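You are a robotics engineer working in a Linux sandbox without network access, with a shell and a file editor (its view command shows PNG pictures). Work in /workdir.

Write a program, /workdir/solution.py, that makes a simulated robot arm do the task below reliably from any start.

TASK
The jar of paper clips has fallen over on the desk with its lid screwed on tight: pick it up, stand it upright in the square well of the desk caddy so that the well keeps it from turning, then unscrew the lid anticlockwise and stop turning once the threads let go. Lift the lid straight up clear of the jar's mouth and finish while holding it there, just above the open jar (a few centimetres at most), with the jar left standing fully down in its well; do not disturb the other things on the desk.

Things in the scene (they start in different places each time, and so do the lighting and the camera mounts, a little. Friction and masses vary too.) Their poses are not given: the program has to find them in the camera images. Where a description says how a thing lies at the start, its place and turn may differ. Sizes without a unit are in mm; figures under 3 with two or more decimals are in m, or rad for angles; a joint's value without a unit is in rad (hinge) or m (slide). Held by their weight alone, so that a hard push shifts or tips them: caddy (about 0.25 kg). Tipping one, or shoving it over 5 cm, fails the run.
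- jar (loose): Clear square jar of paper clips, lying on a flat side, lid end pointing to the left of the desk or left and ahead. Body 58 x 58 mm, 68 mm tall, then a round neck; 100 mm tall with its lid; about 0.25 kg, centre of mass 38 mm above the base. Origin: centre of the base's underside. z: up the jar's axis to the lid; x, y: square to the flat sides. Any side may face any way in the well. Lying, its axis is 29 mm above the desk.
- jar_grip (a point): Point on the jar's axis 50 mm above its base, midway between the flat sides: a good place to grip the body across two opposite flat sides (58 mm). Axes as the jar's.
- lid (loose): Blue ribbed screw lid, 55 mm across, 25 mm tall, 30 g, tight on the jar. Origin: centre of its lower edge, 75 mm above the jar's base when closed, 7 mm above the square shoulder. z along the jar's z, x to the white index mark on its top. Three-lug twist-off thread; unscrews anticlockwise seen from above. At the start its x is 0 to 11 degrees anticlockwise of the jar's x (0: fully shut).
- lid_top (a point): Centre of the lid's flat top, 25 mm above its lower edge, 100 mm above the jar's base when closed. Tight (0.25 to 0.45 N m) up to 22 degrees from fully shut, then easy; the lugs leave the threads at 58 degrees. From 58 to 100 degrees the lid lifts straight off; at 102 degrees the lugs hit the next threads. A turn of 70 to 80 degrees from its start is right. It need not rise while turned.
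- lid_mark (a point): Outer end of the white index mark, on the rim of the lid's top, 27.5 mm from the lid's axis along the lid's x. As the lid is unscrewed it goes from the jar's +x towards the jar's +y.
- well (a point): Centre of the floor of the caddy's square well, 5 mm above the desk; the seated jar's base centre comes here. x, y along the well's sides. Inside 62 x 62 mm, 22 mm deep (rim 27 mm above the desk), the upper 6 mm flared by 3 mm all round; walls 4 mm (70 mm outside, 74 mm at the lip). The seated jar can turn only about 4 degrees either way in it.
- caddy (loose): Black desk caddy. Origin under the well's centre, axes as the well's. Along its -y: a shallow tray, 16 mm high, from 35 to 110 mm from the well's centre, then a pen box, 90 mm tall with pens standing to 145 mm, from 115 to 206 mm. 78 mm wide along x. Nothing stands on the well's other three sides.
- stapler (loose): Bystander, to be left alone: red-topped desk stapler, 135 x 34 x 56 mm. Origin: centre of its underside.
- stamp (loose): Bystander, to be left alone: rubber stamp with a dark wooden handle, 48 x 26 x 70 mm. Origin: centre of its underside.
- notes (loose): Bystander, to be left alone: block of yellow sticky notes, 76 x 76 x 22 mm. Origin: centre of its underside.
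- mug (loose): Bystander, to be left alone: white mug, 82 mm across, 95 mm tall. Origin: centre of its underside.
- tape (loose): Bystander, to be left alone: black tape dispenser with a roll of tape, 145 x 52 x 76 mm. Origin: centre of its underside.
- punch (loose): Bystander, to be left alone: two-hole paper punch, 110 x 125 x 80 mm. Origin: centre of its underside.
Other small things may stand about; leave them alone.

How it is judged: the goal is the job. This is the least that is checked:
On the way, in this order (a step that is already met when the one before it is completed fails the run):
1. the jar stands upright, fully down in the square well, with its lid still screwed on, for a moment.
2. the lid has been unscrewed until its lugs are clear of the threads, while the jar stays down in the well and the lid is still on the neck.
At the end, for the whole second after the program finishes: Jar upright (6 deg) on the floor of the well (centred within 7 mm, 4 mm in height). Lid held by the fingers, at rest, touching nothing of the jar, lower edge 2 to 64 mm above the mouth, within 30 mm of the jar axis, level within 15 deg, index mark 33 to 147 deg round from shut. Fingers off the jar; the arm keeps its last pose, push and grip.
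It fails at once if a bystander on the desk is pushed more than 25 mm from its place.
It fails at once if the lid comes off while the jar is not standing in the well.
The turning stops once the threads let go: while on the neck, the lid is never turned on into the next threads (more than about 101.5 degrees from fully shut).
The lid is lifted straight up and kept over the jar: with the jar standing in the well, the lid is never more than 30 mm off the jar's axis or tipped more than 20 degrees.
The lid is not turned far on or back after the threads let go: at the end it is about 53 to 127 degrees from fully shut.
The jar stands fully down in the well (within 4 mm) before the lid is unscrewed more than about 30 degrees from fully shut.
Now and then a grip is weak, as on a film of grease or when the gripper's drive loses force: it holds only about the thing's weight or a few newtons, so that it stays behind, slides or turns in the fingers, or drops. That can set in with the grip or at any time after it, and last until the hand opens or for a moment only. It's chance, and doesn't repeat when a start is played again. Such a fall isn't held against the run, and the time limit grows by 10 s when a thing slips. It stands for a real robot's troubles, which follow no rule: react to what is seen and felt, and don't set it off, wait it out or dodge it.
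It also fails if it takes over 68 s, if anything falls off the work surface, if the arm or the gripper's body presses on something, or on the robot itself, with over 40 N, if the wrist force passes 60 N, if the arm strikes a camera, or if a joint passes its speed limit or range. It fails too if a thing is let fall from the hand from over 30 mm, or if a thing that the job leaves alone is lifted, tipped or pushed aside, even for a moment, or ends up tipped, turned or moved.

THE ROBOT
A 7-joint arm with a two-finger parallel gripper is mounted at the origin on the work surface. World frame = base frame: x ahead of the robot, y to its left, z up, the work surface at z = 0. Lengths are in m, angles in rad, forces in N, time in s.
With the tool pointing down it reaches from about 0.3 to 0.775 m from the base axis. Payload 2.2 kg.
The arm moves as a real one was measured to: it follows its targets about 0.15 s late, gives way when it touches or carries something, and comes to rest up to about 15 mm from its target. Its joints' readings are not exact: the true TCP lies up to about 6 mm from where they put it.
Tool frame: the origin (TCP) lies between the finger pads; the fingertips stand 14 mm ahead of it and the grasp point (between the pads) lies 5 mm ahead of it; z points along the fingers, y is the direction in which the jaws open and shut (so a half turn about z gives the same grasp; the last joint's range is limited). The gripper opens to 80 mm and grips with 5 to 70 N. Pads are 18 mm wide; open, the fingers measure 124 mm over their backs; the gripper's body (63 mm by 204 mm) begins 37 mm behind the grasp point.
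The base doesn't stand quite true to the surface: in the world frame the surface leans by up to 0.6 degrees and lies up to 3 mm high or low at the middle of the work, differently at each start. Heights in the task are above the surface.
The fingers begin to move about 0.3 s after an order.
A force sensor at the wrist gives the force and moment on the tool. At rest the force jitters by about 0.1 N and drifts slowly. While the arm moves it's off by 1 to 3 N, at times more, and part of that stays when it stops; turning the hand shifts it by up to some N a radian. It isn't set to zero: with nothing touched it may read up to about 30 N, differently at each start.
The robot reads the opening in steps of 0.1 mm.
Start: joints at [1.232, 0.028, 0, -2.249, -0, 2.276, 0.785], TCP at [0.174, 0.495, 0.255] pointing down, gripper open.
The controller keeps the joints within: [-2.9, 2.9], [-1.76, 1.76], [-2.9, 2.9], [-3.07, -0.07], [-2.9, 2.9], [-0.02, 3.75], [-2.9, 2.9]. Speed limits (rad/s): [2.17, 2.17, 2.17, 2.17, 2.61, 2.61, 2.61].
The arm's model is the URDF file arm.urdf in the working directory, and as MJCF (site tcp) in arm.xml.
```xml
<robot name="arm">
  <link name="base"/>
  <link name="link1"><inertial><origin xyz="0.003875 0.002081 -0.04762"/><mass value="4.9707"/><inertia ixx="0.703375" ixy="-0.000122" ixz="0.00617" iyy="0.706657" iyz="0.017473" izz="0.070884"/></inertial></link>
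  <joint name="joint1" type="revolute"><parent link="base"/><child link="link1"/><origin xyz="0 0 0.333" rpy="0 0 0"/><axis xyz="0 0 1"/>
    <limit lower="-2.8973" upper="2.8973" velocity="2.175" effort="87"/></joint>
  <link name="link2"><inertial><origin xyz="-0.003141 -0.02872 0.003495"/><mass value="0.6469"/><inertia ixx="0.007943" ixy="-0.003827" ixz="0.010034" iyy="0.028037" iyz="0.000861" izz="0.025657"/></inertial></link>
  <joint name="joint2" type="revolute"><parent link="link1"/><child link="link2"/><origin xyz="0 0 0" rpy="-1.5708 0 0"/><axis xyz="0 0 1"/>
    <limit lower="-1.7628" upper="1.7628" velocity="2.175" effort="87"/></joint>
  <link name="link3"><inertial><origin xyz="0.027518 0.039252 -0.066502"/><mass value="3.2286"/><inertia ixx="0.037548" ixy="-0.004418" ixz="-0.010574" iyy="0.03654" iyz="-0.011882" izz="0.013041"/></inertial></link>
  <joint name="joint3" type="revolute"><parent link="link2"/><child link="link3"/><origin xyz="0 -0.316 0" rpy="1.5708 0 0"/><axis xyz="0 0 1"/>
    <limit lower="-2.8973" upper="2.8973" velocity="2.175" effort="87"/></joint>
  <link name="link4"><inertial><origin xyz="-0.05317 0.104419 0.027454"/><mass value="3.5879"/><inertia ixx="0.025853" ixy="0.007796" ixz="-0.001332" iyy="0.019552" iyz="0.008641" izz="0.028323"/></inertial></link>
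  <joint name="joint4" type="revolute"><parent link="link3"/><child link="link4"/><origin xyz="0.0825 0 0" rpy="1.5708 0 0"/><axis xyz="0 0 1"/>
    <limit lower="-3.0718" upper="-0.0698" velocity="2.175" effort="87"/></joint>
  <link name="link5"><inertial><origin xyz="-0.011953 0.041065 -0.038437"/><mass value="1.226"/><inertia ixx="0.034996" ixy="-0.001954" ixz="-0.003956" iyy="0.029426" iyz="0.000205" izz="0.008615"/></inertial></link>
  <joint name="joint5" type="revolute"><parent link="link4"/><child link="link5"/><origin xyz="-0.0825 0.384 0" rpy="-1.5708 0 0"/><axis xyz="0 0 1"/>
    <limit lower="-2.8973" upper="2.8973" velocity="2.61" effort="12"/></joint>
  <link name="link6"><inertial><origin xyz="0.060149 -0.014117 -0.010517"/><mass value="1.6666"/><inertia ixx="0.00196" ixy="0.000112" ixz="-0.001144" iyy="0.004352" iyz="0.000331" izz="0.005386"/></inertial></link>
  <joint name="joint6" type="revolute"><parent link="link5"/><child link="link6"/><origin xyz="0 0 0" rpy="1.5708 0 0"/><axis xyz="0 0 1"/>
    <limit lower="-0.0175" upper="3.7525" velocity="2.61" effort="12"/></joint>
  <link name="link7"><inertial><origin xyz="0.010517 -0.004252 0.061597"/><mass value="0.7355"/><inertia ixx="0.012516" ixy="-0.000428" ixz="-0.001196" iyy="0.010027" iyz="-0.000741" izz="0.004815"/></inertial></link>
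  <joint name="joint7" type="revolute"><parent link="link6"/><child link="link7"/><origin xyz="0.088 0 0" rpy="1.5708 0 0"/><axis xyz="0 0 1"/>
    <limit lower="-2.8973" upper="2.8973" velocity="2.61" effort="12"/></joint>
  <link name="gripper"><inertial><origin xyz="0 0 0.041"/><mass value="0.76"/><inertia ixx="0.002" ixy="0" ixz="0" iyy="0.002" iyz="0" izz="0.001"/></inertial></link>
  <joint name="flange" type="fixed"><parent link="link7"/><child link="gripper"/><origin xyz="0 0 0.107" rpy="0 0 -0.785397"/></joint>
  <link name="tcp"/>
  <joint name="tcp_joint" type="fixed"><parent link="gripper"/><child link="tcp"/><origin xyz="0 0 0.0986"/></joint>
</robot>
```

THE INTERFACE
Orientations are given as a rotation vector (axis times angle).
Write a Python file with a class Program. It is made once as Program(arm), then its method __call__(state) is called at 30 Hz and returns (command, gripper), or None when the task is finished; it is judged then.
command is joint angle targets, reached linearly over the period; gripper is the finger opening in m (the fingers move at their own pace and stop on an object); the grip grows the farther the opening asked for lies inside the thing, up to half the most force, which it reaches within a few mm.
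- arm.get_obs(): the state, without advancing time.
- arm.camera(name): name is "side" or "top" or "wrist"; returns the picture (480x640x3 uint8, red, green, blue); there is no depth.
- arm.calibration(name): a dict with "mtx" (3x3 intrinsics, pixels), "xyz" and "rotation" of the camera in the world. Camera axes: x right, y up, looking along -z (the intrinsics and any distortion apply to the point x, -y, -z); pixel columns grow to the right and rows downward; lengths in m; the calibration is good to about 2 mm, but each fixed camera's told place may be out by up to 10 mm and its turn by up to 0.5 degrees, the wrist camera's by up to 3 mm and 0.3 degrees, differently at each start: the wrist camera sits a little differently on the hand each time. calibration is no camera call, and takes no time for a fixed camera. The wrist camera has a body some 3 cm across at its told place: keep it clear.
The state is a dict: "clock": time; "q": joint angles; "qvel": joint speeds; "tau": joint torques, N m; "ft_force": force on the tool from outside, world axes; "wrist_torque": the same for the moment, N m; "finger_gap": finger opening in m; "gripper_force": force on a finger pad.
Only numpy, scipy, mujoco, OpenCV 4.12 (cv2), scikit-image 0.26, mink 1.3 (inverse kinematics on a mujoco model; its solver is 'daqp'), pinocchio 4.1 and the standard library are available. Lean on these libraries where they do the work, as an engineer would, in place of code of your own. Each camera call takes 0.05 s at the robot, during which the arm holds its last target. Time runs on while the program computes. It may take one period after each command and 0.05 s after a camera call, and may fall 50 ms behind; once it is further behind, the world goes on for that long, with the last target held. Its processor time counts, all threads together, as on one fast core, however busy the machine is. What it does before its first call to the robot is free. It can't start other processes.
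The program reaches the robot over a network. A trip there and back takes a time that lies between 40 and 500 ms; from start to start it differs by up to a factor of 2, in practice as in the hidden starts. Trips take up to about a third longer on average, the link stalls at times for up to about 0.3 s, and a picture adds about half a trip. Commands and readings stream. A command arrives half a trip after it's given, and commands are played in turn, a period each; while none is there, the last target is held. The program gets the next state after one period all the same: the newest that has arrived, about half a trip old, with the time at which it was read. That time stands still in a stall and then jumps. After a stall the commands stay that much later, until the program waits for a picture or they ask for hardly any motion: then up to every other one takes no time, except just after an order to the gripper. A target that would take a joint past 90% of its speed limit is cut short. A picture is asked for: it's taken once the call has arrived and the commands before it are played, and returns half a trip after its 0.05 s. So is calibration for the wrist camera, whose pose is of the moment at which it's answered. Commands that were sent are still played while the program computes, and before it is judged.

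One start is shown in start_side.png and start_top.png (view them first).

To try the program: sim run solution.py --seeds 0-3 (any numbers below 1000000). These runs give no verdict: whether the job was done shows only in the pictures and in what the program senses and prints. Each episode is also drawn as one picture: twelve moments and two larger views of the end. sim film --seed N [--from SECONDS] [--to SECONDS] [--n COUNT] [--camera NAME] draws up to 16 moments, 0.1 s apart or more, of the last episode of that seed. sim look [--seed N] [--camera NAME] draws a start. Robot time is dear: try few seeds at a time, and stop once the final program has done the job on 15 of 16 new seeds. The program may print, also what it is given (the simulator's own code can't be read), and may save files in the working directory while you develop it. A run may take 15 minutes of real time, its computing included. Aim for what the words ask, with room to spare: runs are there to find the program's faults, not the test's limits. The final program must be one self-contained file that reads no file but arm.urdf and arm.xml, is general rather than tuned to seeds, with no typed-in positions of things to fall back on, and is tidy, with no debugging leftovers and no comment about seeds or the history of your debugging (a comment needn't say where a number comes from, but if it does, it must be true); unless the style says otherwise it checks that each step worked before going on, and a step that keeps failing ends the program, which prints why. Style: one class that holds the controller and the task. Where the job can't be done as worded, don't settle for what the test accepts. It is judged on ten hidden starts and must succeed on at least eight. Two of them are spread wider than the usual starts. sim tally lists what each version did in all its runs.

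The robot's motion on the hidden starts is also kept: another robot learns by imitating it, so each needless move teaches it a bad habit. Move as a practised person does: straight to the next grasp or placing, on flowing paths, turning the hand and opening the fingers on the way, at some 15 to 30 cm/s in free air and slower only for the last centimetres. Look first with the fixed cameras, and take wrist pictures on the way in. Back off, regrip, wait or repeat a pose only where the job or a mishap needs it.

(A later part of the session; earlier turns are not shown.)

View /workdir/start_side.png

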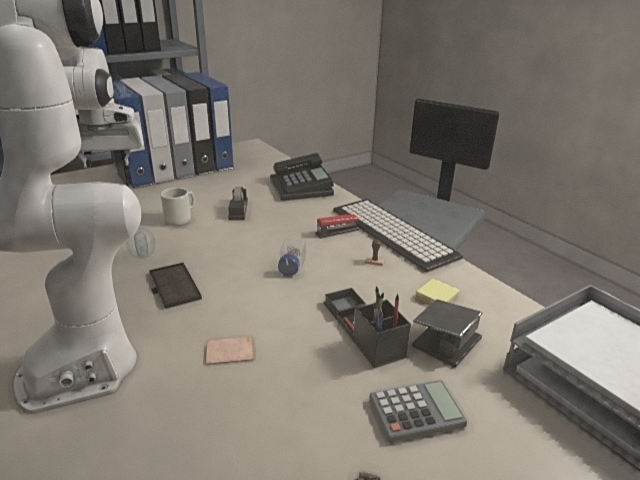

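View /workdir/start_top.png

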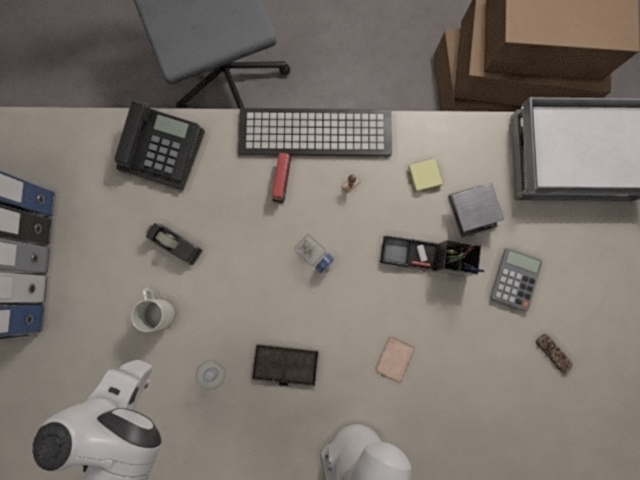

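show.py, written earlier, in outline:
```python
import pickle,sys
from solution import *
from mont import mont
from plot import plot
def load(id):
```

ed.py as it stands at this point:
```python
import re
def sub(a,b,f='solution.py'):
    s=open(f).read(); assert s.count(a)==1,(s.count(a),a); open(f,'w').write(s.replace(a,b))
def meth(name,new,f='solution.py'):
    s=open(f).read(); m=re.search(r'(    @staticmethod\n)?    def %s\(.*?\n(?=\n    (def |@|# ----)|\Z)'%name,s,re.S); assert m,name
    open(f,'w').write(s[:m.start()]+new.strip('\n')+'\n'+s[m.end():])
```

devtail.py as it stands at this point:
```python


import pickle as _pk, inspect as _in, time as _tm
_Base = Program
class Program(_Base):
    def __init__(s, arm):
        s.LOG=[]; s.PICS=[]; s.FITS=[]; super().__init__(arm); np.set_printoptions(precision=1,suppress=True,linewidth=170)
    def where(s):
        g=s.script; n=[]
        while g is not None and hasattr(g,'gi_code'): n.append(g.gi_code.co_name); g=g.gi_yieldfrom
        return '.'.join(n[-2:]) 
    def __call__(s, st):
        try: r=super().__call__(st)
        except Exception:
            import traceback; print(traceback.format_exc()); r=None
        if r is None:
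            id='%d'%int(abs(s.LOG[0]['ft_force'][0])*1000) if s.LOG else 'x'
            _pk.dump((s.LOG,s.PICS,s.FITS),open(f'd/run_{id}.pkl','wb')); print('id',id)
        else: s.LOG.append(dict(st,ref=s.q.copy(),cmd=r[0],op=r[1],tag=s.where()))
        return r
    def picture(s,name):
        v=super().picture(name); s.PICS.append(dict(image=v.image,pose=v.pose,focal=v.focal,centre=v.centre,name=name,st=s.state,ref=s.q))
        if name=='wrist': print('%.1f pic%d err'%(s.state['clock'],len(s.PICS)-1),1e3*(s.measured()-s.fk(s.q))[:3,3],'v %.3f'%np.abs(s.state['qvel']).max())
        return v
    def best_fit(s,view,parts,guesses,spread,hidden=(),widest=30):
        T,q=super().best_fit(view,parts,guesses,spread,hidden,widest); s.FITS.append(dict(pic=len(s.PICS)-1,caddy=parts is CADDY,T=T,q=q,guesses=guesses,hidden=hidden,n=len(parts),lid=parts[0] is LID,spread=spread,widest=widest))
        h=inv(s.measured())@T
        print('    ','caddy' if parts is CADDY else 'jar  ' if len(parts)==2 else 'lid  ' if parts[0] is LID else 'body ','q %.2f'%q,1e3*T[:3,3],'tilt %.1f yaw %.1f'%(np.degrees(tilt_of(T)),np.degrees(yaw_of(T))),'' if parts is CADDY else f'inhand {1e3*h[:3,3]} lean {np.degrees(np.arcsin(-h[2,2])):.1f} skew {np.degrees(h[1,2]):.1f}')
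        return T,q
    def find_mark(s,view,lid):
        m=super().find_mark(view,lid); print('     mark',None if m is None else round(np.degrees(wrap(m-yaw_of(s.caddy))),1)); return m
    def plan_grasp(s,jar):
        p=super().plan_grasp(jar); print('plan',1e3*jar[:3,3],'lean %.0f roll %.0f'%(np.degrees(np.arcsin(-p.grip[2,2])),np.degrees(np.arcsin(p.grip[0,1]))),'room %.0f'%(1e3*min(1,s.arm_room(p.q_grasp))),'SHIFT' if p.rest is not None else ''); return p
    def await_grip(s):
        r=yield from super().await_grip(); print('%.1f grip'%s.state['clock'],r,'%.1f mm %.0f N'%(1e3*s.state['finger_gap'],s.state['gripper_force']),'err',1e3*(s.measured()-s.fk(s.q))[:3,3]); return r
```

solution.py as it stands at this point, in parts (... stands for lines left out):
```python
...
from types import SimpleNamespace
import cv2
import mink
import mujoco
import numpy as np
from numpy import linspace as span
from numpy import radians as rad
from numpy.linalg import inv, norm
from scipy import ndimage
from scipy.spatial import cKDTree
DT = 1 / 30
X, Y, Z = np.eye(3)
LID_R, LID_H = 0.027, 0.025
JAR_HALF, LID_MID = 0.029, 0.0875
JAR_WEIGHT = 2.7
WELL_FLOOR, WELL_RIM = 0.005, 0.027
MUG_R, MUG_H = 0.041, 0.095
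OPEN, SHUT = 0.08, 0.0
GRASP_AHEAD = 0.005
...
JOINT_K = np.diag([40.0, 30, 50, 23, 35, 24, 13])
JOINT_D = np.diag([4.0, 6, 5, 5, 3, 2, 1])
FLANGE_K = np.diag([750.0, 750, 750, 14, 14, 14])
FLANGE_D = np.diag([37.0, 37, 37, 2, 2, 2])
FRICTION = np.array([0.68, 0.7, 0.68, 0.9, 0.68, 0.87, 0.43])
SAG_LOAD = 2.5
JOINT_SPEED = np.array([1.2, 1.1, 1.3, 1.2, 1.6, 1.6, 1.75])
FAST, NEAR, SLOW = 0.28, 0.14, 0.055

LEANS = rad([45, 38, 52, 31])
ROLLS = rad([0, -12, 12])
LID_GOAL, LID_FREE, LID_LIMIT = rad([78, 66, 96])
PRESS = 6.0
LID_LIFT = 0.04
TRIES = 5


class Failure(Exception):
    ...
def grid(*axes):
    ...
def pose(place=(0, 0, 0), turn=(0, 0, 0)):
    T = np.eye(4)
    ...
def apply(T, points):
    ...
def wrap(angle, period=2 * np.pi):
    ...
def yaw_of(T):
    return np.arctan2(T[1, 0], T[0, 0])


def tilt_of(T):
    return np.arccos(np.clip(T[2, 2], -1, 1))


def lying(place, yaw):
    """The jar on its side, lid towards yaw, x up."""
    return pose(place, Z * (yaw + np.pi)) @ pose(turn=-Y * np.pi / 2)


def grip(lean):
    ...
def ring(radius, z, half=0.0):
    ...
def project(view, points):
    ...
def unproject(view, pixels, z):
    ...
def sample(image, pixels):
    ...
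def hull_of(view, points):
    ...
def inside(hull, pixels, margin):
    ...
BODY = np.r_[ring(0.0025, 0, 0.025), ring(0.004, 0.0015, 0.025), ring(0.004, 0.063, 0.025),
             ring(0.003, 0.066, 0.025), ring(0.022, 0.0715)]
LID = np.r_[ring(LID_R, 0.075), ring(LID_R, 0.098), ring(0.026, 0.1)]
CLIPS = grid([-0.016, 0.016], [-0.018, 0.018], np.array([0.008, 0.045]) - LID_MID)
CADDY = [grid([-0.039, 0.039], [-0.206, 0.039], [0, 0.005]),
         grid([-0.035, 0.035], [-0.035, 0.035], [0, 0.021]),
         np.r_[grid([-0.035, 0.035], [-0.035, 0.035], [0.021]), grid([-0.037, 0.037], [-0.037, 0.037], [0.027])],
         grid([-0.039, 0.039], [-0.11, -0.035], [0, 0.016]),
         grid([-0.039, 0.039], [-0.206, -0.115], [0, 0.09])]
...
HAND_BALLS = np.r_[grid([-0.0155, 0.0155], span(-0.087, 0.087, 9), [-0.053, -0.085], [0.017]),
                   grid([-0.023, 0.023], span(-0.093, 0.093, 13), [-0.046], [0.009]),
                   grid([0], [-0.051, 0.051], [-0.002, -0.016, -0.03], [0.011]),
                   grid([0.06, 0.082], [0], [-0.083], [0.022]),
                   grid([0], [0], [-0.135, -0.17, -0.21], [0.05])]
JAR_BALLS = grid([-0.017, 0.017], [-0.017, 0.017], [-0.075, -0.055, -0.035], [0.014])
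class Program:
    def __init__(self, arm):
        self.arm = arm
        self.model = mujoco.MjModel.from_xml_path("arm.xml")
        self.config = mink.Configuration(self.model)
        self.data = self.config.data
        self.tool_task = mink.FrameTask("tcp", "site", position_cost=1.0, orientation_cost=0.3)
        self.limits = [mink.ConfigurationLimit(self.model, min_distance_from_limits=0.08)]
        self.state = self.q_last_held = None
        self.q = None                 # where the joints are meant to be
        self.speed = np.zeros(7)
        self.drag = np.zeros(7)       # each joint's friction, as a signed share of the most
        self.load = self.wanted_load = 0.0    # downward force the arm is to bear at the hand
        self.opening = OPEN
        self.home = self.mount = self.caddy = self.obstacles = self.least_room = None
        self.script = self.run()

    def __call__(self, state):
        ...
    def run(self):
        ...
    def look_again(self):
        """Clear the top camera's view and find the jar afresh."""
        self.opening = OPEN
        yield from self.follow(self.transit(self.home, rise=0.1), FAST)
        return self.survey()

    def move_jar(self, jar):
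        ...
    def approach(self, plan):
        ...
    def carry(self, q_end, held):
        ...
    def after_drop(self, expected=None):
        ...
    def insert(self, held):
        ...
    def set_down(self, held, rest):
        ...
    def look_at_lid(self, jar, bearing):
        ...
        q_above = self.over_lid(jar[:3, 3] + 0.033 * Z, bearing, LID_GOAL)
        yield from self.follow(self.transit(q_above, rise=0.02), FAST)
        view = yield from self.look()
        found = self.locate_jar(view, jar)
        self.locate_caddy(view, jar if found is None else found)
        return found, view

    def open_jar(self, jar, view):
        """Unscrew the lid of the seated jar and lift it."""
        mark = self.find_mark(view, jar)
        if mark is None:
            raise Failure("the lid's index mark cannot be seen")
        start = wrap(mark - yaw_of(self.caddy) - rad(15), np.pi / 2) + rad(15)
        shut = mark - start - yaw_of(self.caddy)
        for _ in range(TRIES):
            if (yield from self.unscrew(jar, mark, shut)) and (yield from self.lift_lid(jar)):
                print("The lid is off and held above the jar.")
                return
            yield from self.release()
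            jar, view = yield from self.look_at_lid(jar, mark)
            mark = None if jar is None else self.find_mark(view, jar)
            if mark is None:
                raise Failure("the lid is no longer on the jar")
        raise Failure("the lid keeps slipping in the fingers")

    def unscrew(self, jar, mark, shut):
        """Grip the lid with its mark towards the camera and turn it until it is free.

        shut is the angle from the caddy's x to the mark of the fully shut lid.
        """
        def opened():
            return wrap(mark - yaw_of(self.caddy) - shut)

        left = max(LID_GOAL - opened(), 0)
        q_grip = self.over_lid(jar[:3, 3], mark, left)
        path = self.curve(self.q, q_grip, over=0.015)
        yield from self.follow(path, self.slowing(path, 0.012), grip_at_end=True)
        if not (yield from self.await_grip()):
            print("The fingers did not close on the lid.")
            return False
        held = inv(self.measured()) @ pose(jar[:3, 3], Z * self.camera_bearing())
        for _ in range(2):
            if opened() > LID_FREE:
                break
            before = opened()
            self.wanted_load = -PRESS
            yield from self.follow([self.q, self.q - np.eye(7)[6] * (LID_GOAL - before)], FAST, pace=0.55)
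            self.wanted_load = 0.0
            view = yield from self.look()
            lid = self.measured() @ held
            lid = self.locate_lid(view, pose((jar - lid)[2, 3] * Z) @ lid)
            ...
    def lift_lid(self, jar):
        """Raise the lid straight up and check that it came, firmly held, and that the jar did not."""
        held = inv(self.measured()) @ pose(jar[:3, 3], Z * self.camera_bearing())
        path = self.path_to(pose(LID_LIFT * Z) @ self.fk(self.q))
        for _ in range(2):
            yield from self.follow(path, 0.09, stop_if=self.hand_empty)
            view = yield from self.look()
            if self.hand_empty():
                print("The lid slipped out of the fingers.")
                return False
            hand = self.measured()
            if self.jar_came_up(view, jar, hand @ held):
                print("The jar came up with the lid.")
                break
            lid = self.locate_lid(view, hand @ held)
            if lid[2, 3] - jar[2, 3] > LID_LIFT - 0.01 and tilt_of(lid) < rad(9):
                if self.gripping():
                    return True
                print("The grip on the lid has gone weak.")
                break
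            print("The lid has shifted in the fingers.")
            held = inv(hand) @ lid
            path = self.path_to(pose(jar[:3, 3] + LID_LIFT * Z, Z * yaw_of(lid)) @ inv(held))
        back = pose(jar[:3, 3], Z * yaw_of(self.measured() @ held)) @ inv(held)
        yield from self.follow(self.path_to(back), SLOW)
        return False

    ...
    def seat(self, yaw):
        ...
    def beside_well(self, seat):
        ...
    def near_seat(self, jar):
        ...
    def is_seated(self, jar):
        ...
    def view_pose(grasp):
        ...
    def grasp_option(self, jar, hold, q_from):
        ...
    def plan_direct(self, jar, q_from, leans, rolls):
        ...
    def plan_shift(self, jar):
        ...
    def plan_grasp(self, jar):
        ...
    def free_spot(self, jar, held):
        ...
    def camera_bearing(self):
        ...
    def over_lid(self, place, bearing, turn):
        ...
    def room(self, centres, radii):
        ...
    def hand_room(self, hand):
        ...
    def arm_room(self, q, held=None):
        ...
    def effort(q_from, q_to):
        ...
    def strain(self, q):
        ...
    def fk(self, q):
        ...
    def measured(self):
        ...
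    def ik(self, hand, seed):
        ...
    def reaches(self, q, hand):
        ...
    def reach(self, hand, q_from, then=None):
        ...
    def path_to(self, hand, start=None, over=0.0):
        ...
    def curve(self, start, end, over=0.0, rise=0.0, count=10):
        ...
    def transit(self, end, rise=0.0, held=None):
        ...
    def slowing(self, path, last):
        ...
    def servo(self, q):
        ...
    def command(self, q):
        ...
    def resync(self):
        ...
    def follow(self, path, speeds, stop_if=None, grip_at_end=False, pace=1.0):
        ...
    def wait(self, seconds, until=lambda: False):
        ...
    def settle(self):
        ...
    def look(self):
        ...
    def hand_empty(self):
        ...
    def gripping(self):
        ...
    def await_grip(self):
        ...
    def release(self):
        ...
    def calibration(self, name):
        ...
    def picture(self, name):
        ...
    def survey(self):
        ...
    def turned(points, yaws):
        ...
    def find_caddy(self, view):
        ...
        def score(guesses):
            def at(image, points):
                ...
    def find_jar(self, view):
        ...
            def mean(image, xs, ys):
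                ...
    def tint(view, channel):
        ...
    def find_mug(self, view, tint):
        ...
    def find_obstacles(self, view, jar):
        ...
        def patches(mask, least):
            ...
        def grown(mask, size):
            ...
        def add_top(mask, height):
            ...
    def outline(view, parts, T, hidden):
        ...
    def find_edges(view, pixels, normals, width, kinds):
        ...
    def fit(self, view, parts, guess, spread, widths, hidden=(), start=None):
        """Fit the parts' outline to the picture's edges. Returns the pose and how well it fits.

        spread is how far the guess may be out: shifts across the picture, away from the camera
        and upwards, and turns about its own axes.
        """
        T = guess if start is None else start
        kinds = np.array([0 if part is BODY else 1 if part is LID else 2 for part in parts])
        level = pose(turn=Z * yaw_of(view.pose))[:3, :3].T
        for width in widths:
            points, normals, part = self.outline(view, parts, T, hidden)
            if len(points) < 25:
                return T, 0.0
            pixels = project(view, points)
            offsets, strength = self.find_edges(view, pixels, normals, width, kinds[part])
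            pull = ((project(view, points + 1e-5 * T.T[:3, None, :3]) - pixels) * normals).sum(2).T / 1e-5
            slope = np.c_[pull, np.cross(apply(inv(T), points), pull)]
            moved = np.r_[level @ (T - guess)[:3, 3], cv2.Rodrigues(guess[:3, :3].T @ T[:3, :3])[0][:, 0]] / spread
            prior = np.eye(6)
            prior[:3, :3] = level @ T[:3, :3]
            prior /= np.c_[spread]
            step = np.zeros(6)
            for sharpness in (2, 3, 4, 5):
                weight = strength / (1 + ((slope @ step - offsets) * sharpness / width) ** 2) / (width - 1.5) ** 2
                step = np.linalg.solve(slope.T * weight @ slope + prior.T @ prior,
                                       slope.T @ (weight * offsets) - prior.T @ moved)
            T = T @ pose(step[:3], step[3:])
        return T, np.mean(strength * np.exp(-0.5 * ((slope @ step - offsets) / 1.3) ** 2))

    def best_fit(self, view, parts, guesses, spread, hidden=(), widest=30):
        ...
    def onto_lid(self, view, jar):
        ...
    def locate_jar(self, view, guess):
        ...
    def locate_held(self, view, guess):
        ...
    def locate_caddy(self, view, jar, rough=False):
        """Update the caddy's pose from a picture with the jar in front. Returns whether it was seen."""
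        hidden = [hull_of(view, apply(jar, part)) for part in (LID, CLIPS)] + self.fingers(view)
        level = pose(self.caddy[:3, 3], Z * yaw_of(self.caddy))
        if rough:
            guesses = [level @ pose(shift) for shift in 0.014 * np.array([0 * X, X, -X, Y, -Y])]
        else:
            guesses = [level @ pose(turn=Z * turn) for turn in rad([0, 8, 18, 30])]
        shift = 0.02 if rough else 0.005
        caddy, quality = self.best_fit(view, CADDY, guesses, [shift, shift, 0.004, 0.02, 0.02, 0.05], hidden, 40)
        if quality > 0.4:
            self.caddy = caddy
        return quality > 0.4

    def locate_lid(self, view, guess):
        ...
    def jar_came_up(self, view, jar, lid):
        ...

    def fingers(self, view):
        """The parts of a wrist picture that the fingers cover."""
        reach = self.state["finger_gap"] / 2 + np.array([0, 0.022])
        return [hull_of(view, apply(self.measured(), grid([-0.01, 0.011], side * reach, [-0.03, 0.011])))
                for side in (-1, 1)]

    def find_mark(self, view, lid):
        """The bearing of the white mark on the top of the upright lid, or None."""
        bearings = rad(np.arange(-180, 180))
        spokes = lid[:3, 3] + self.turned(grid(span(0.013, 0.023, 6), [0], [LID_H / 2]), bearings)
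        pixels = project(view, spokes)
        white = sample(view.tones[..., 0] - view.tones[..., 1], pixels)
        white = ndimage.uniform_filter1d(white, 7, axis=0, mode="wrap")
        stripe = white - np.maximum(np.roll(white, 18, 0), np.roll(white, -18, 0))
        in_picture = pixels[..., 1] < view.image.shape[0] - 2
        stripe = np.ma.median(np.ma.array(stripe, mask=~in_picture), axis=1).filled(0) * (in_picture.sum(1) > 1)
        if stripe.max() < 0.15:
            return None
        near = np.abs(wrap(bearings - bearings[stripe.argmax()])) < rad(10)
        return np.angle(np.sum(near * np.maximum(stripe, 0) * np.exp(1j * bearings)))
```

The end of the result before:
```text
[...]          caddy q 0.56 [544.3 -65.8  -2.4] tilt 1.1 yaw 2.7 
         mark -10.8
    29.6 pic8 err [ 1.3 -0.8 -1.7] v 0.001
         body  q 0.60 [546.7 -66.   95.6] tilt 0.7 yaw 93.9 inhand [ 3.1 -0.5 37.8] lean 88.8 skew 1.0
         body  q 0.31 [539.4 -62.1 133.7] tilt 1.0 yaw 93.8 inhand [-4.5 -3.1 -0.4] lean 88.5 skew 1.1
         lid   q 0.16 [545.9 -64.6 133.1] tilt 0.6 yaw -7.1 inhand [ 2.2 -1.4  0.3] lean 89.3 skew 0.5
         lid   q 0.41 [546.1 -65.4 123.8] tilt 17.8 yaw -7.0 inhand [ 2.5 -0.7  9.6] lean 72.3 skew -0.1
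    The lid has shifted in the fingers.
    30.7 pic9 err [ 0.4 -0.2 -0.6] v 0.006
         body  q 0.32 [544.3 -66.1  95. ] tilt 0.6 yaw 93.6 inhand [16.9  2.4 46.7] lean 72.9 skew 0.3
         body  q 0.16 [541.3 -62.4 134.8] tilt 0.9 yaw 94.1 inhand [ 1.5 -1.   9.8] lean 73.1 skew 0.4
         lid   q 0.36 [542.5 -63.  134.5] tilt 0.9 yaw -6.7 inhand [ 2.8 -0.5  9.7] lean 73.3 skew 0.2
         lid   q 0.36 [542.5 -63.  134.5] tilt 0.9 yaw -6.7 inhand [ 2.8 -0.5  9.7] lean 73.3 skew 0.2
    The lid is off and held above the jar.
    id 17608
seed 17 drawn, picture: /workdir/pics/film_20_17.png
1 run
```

```bash
cd /workdir && cp d/run_6333.pkl d/run_3f.pkl; cp d/run_17608.pkl d/run_17f.pkl; python - <<'E'
from show import *
ims=[]
for id,ks in (('3f',(6,7,8,9)),('17f',(6,7,8,9))):
    L,V,F=load(id)
    for k in ks:
        v=V[k]; im=v.image[...,::-1].copy(); cv2.putText(im,f'{id}:{k} gap {1e3*v.st["finger_gap"]:.1f}',(3,20),0,.7,(0,0,255),2)
        for f in F:
            if f['pic']==k and not f['caddy'] and (f['lid'] or f['n']==2): draw(im,v,[LID] if f['lid'] else [BODY,LID],f['T'],f['hidden'])
        ims.append(im)
mont(ims,3,'m1.png',1)
E
python show.py 3f
```

View /workdir/m1.png

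View /workdir/m2.png

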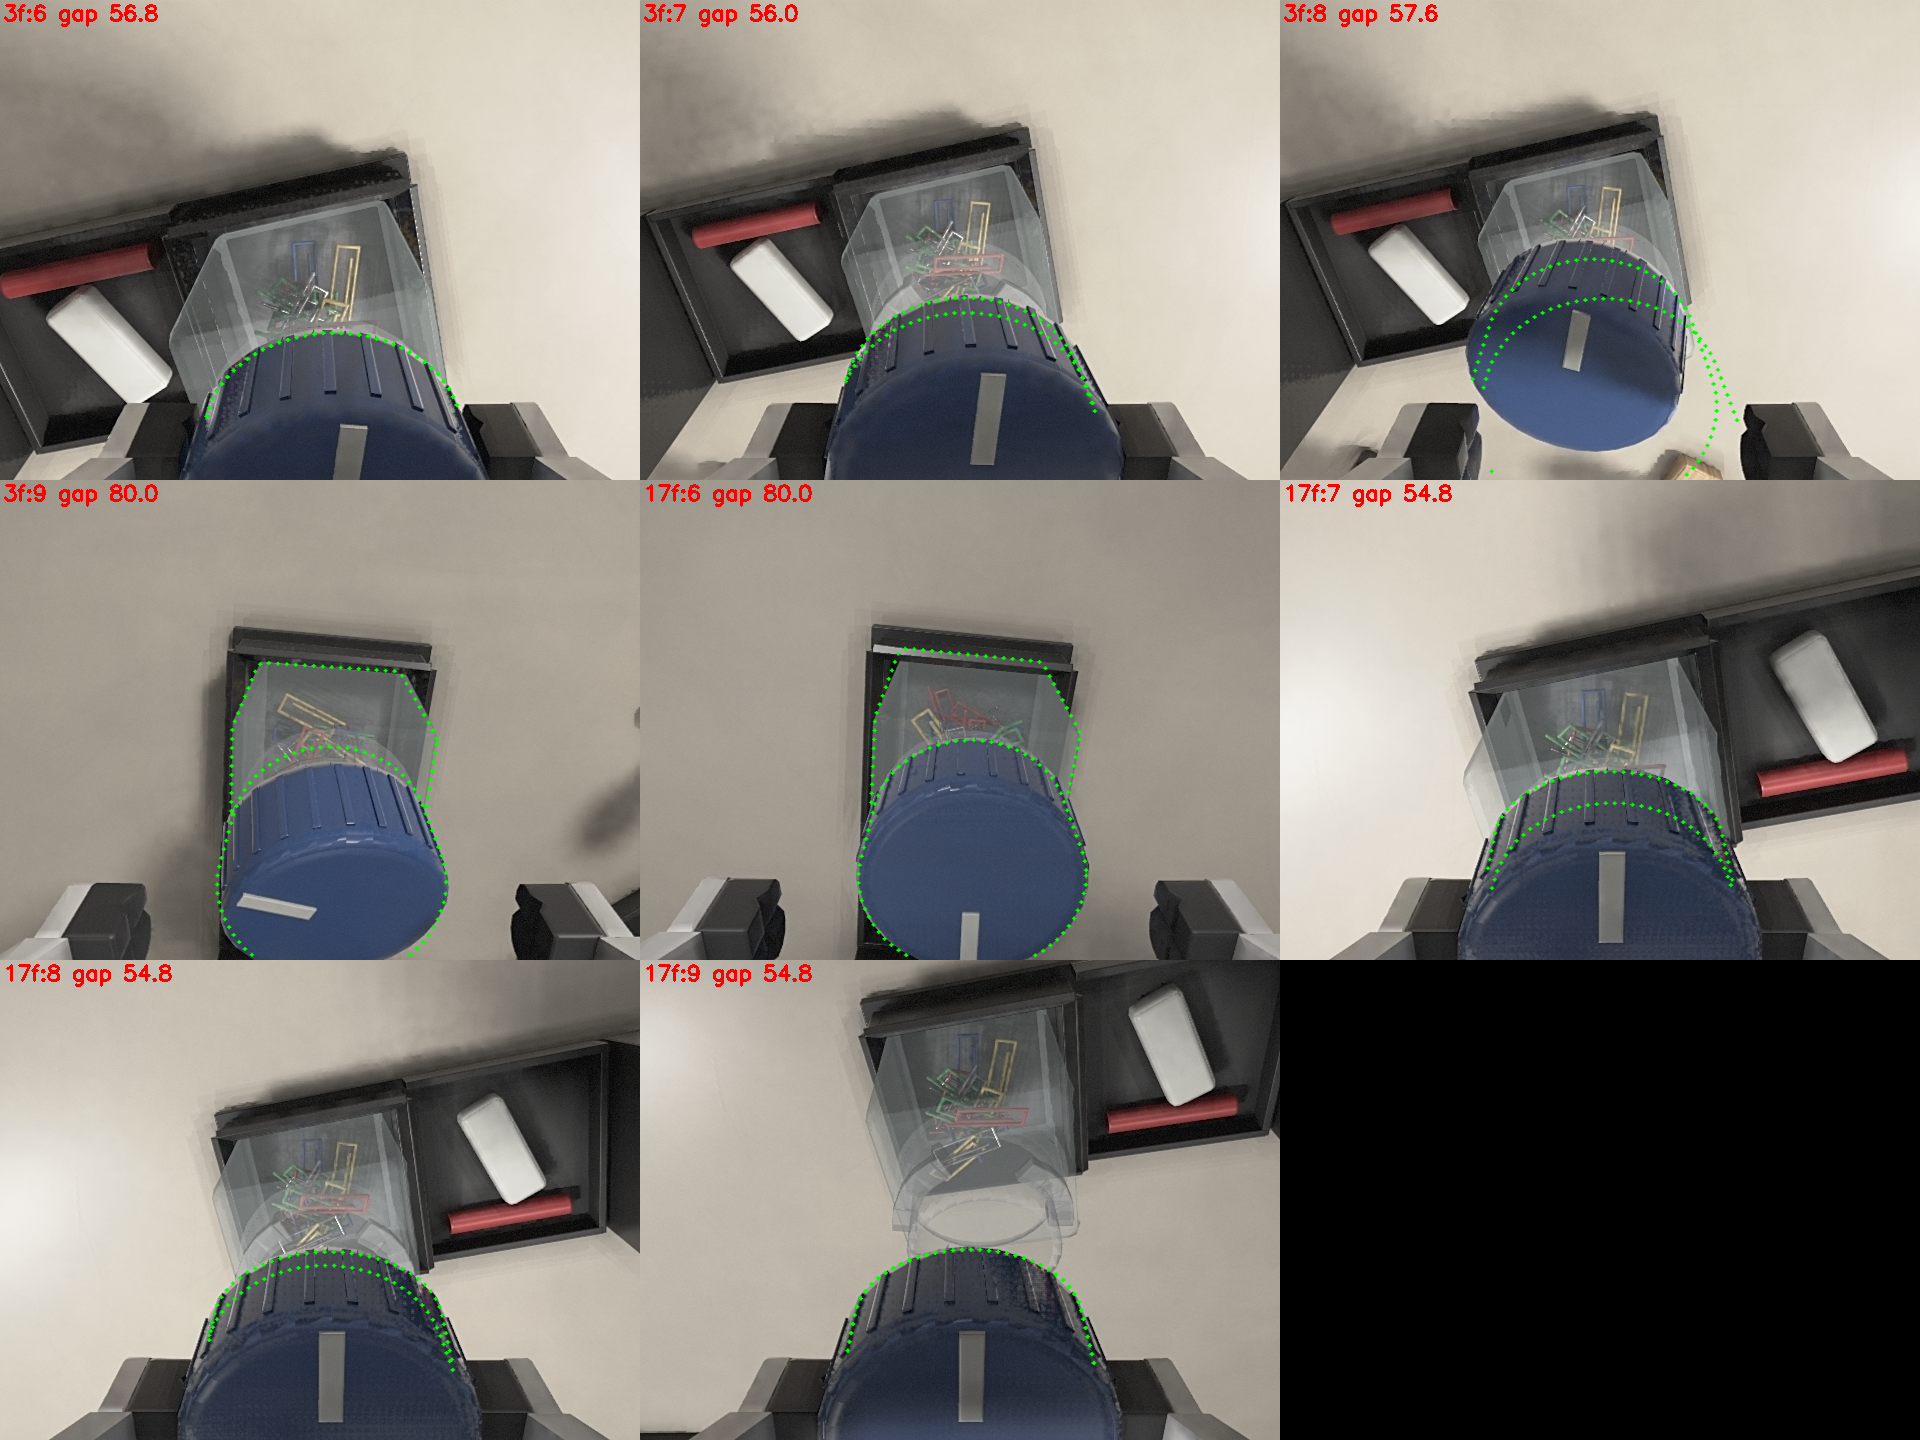

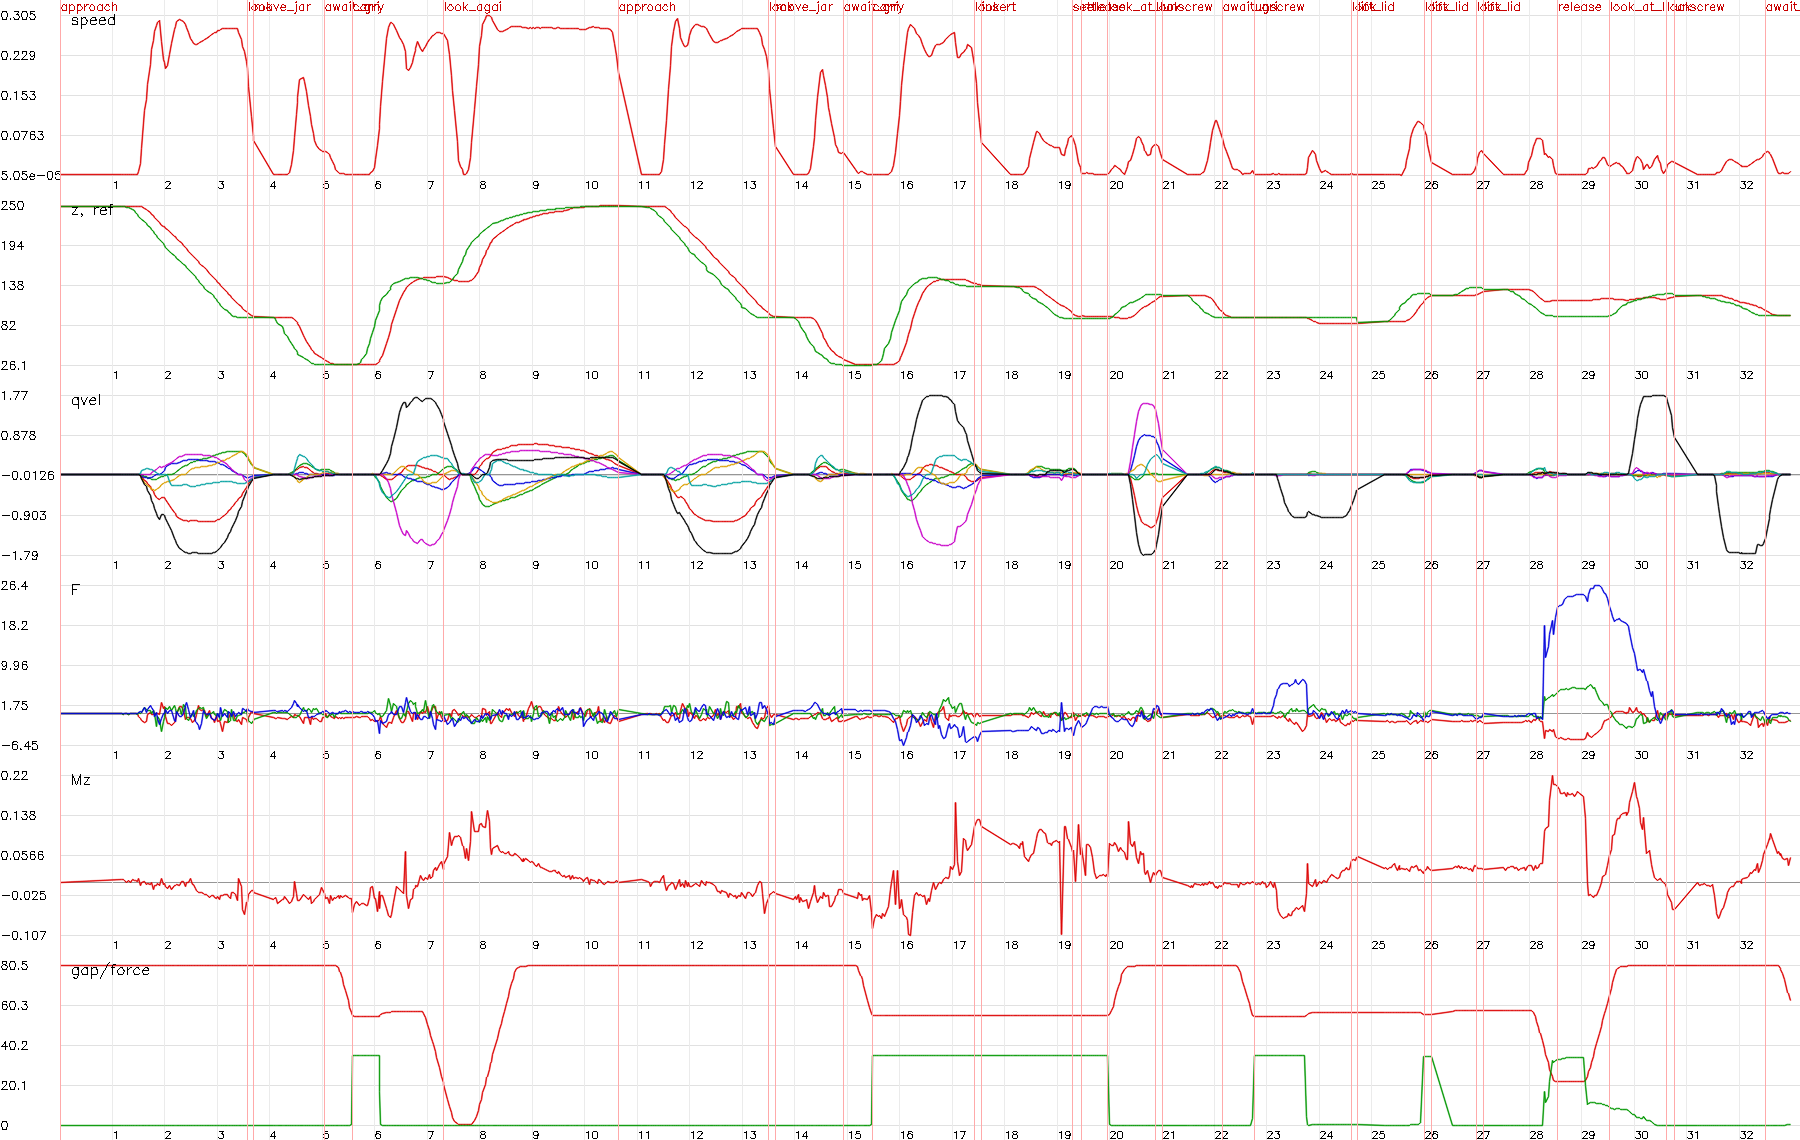

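```bash
cd /workdir && python - <<'E'
from ed import *
meth('open_jar','''
    def open_jar(self, jar, view):
        """Unscrew the lid of the seated jar and lift it."""
        lid = self.find_mark(view, levelled(jar))
        if lid is None:
            raise Failure("the lid's index mark cannot be seen")
        quarters = np.round((self.mark_angle(lid) - rad(15)) / (np.pi / 2))
        self.shut_angle = quarters * np.pi / 2
        for _ in range(TRIES):
            held = yield from self.unscrew(lid)
            if held is not None and (yield from self.lift_lid(jar, held)):
                print("The lid is off and held above the jar.")
                return
            yield from self.release()
            found, view = yield from self.look_at_lid(jar, self.camera_bearing())
            jar = found if found is not None and self.is_seated(found) else jar
            lid = self.locate_loose_lid(view, jar)
            if lid is None:
                raise Failure("the lid is no longer on the jar")
        raise Failure("the lid keeps slipping in the fingers")

    def mark_angle(self, lid):
        """How far the lid's mark has come from fully shut, with the jar square in the well."""
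        return wrap(yaw_of(lid) - yaw_of(self.caddy) - self.shut_angle)
''')
meth('unscrew','''
    def unscrew(self, lid):
        """Grip the lid with its mark towards the camera and turn it until it is free.

        Returns the lid's pose in the hand, or None if the grip failed.
        """
        q_grip = self.over_lid(lid[:3, 3], yaw_of(lid), max(LID_GOAL - self.mark_angle(lid), 0))
        q_grip = self.ik(lid @ inv(levelled(lid)) @ self.fk(q_grip), q_grip)
        path = self.curve(self.q, q_grip, over=0.015)
        yield from self.follow(path, self.slowing(path, 0.012), grip_at_end=True)
        if not (yield from self.await_grip()):
            print("The fingers did not close on the lid.")
            return None
        held = inv(self.measured()) @ lid
        for _ in range(3):
            left = LID_GOAL - self.mark_angle(lid)
            if abs(left) < LID_SLACK or tilt_of(lid) > 0:
                return held
            self.wanted_load = -PRESS
            yield from self.follow([self.q, self.q - np.eye(7)[6] * left], FAST, pace=0.55)
            self.wanted_load = 0.0
            view = yield from self.look()
            hand = self.measured()
            lid = self.locate_held_lid(view, levelled(pose((lid - hand @ held)[2, 3] * Z) @ hand @ held), [0])
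            self.locate_caddy(view, lid)
            lid = self.find_mark(view, lid)
            if lid is None or not self.gripping():
                break
            if abs(LID_GOAL - self.mark_angle(lid)) > max(0.3 * abs(left), LID_SLACK):
                break
            held = inv(hand) @ lid
        print("The lid did not turn with the fingers.")
        return None
''')
meth('lift_lid','''
    def lift_lid(self, jar, held):
        """Raise the lid straight up and check that it came, firmly held, and that the jar did not."""
        def hand_for(height):
            lid = levelled(self.fk(self.q) @ held)
            lid[2, 3] = jar[2, 3] + height
            return lid @ inv(held)

        for _ in range(2):
            yield from self.follow(self.path_to(hand_for(LID_LIFT)), 0.09, stop_if=self.hand_empty)
            view = yield from self.look()
            if not self.gripping():
                print("The grip on the lid has given way.")
                break
            hand = self.measured()
            if self.jar_came_up(view, jar, hand @ held):
                print("The jar came up with the lid.")
                break
            lid = self.locate_held_lid(view, hand @ held, [0, 0.007, 0.014])
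            if lid[2, 3] - jar[2, 3] > LID_LIFT - 0.01:
                return True
            print("The lid has slid down in the fingers.")
            held = inv(hand) @ lid
        rest_force = self.state["ft_force"][2]
        yield from self.follow(self.path_to(hand_for(0)), SLOW,
                               stop_if=lambda: self.hand_empty() or self.state["ft_force"][2] - rest_force > 5)
        return False
''')
meth('locate_lid','''
    def locate_held_lid(self, view, guess, drops):
        """The level lid in the fingers, which may sit off centre or have slid down by one of the drops."""
        guesses = [pose(-drop * Z + ahead * self.measured()[:3, 0]) @ guess
                   for drop, ahead in grid(drops, [0, -0.005, 0.005])]
        lid, quality = self.best_fit(view, [LID], guesses, [0.003, 0.003, 0.002] + [0.003] * 3, self.fingers(view))
        return pose((lid - guess)[:3, 3]) @ guess if quality > 0.3 else guess

    def locate_loose_lid(self, view, jar):
        """The lid on the neck, seen from above, where it may have come down crooked; or None."""
        centred = self.onto_lid(view, levelled(jar))
        guesses = [centred @ pose(0.03 * norm(tip) * Z, tip) for tip in rad(grid([0, -15, 15], [0, -15, 15], [0]))]
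        lid, quality = self.best_fit(view, [LID], guesses, [0.005] * 3 + [0.15, 0.15, 0.01])
        if quality < 0.3 or norm((lid - jar)[:3, 3]) > 0.03:
            return None
        return self.find_mark(view, lid if tilt_of(lid) > rad(8) else levelled(lid))
''')
meth('find_mark','''
    def find_mark(self, view, lid):
        """The lid's pose turned so that x points to the white mark on its top, or None."""
        bearings = rad(np.arange(-180, 180))
        pixels = project(view, apply(lid, self.turned(grid(span(0.013, 0.023, 6), [0], [LID_H / 2]), bearings)))
        white = sample(view.tones[..., 0] - view.tones[..., 1], pixels)
        white = ndimage.uniform_filter1d(white, 7, axis=0, mode="wrap")
        stripe = white - np.maximum(np.roll(white, 18, 0), np.roll(white, -18, 0))
        in_picture = pixels[..., 1] < view.image.shape[0] - 2
        stripe = np.ma.median(np.ma.array(stripe, mask=~in_picture), axis=1).filled(0) * (in_picture.sum(1) > 1)
        if stripe.max() < 0.15:
            return None
        near = np.abs(wrap(bearings - bearings[stripe.argmax()])) < rad(10)
        return lid @ pose(turn=Z * np.angle(np.sum(near * np.maximum(stripe, 0) * np.exp(1j * bearings))))
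''')
sub('''def lying(place''','''def levelled(T):
    return pose(T[:3, 3], Z * yaw_of(T))


def lying(place''')
sub("level = pose(self.caddy[:3, 3], Z * yaw_of(self.caddy))","level = levelled(self.caddy)")
sub("level = pose(turn=Z * yaw_of(view.pose))[:3, :3].T","level = levelled(view.pose)[:3, :3].T")
sub("LID_GOAL, LID_FREE, LID_LIMIT = rad([78, 66, 96])","LID_GOAL, LID_SLACK = rad([78, 12])")
sub("tilt_of(lid) > 0:","tilt_of(lid) > LID_CROOKED:")
sub("lid if tilt_of(lid) > rad(8) else","lid if tilt_of(lid) > LID_CROOKED else")
sub("LID_GOAL, LID_SLACK = rad([78, 12])","LID_GOAL, LID_SLACK, LID_CROOKED = rad([78, 12, 8])")
sub("""        self.opening = OPEN
        self.home =""","""        self.opening = OPEN
        self.shut_angle = 0.0         # from the caddy's x to the mark of the fully shut lid
        self.home =""")
sub("""        quarters = np.round((self.mark_angle(lid) - rad(15)) / (np.pi / 2))
        self.shut_angle = quarters * np.pi / 2
""","""        self.shut_angle = np.pi / 2 * np.round((self.mark_angle(lid) - rad(15)) / (np.pi / 2))
""")
sub("None if m is None else round(np.degrees(wrap(m-yaw_of(s.caddy))),1))","None if m is None else round(np.degrees(wrap(yaw_of(m)-yaw_of(s.caddy))),1))",'devtail.py')
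E
cat > t13.py <<'E'
from show import *
np.set_printoptions(precision=1,suppress=True,linewidth=170)
P=Program(None); rng=np.random.default_rng(0); Q=[]; ims=[]
bf=P.best_fit
def spy(*a,**k):
    r=bf(*a,**k); Q.append(round(float(r[1]),2)); return r
P.best_fit=spy
for id in sys.argv[1:]:
    L,V,F=load(id)
    for k,v in enumerate(V):
        H=P.fk(v.st['q']); P.state=v.st
        if v.name!='wrist' or tilt_of(H)<2.8 or k<3: continue
        im=v.image[...,::-1].copy(); cv2.putText(im,f'{id}:{k}',(3,20),0,.7,(0,0,255),2)
        if v.st['finger_gap']<.06:
            R=[]
            for j in range(6):
                g=levelled(H@inv(grip(np.pi/2))); g=pose(rng.uniform(-.003,.003,3)*[1,1,1]-.002*Z*0)@g; Q.clear(); T=P.locate_held_lid(v,g,[0,.007,.014]); R.append(np.r_[1e3*(inv(H)@T)[:3,3],100*Q[0]])
            print(id,k,'held',np.mean(R,0),np.ptp(R,axis=0))
        else:
            f=[f for f in F if f['pic']==k and f['n']==2]
            if not f: continue
            Q.clear(); T=P.locate_loose_lid(v,f[0]['T']); print(id,k,'loose',Q,1e3*(T-f[0]['T'])[:3,3],'tilt %.1f yaw %.1f'%(np.degrees(tilt_of(T)),np.degrees(yaw_of(T))))
        draw(im,v,[LID],T); ims.append(im)
mont(ims,6,'m.png',.5)
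E
python t13.py 3f 17f 4485 10491 6961 70b 3102 2021
```

View /workdir/m.png

```text
3f 5 loose [0.59] [-0. -0. -0.] tilt 0.0 yaw 95.6
3f 6 held [-6.3  0.1  3.7 49. ] [0.5 0.1 1.  5. ]
3f 7 held [ 2.3 -0.1  3.3 37.8] [ 6.8  0.5 12.8  6. ]
3f 8 held [ 0.5  0.7 -0.1  5. ] [5.4 3.5 5.2 2. ]
3f 9 loose [0.64] [ 0.6 -3.3  0.4] tilt 19.4 yaw 155.5
17f 6 loose [0.59] [ 0.2 -0.1 -0.3] tilt 0.0 yaw -82.2
17f 7 held [ 5.6 -0.3  0.7 49.7] [1.2 0.3 3.  2. ]
17f 8 held [ 5.4 -0.6  0.6 46.2] [0.9 0.3 1.9 8. ]
17f 9 held [ 3.1 -0.5  9.5 34.3] [1.5 0.3 3.  3. ]
4485 4 loose [0.63] [ 0.  -0.  -0.2] tilt 0.0 yaw 89.6
4485 5 held [ 0.8 -2.  -1.5 55. ] [ 3.5  0.6  6.2 15. ]
4485 6 held [ 0.8 -1.6 -1.5 53. ] [ 2.   0.6  3.6 18. ]
10491 3 loose [0.52] [ 0.1 -0.1  0.1] tilt 0.0 yaw 113.6
10491 4 held [ 0.2  0.  -1.4 49.3] [ 3.6  1.1  6.2 14. ]
10491 5 held [ 0.9  0.  -2.8 51.8] [ 3.7  1.1  6.2 16. ]
6961 3 loose [0.62] [-0.1 -0.2 -0.4] tilt 0.0 yaw 82.5
6961 4 held [-0.3  0.5 -0.9 55.5] [2.5 0.7 4.4 6. ]
6961 5 held [ 0.2  0.3 -1.7 59.7] [1.1 0.  2.3 6. ]
70b 5 loose [0.48] [ 0.  -0.3 -0.6] tilt 0.0 yaw 85.3
70b 6 held [ 0.7 -2.8 -0.1 49.2] [ 7.1  0.3 12.7 11. ]
70b 7 held [-0.8 -2.8  2.5 42.3] [ 7.3  0.5 13.  10. ]
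3102 3 loose [0.44] [ 0.  -0.3 -0.2] tilt 0.0 yaw 107.1
3102 4 held [-1.8 -3.1  1.7 50.5] [1.7 0.4 3.  4. ]
3102 5 held [-1.1 -2.2  0.6 36.7] [ 4.   5.7  7.  13. ]
2021 3 loose [0.58] [0.1 1.7 0.9] tilt 14.3 yaw 103.2
2021 4 held [-0.1 -2.2 -0.1 52.5] [ 7.4  0.7 12.8 24. ]
2021 5 held [ 1.  -1.7 -2.  54.8] [ 1.9  0.6  3.4 20. ]
```

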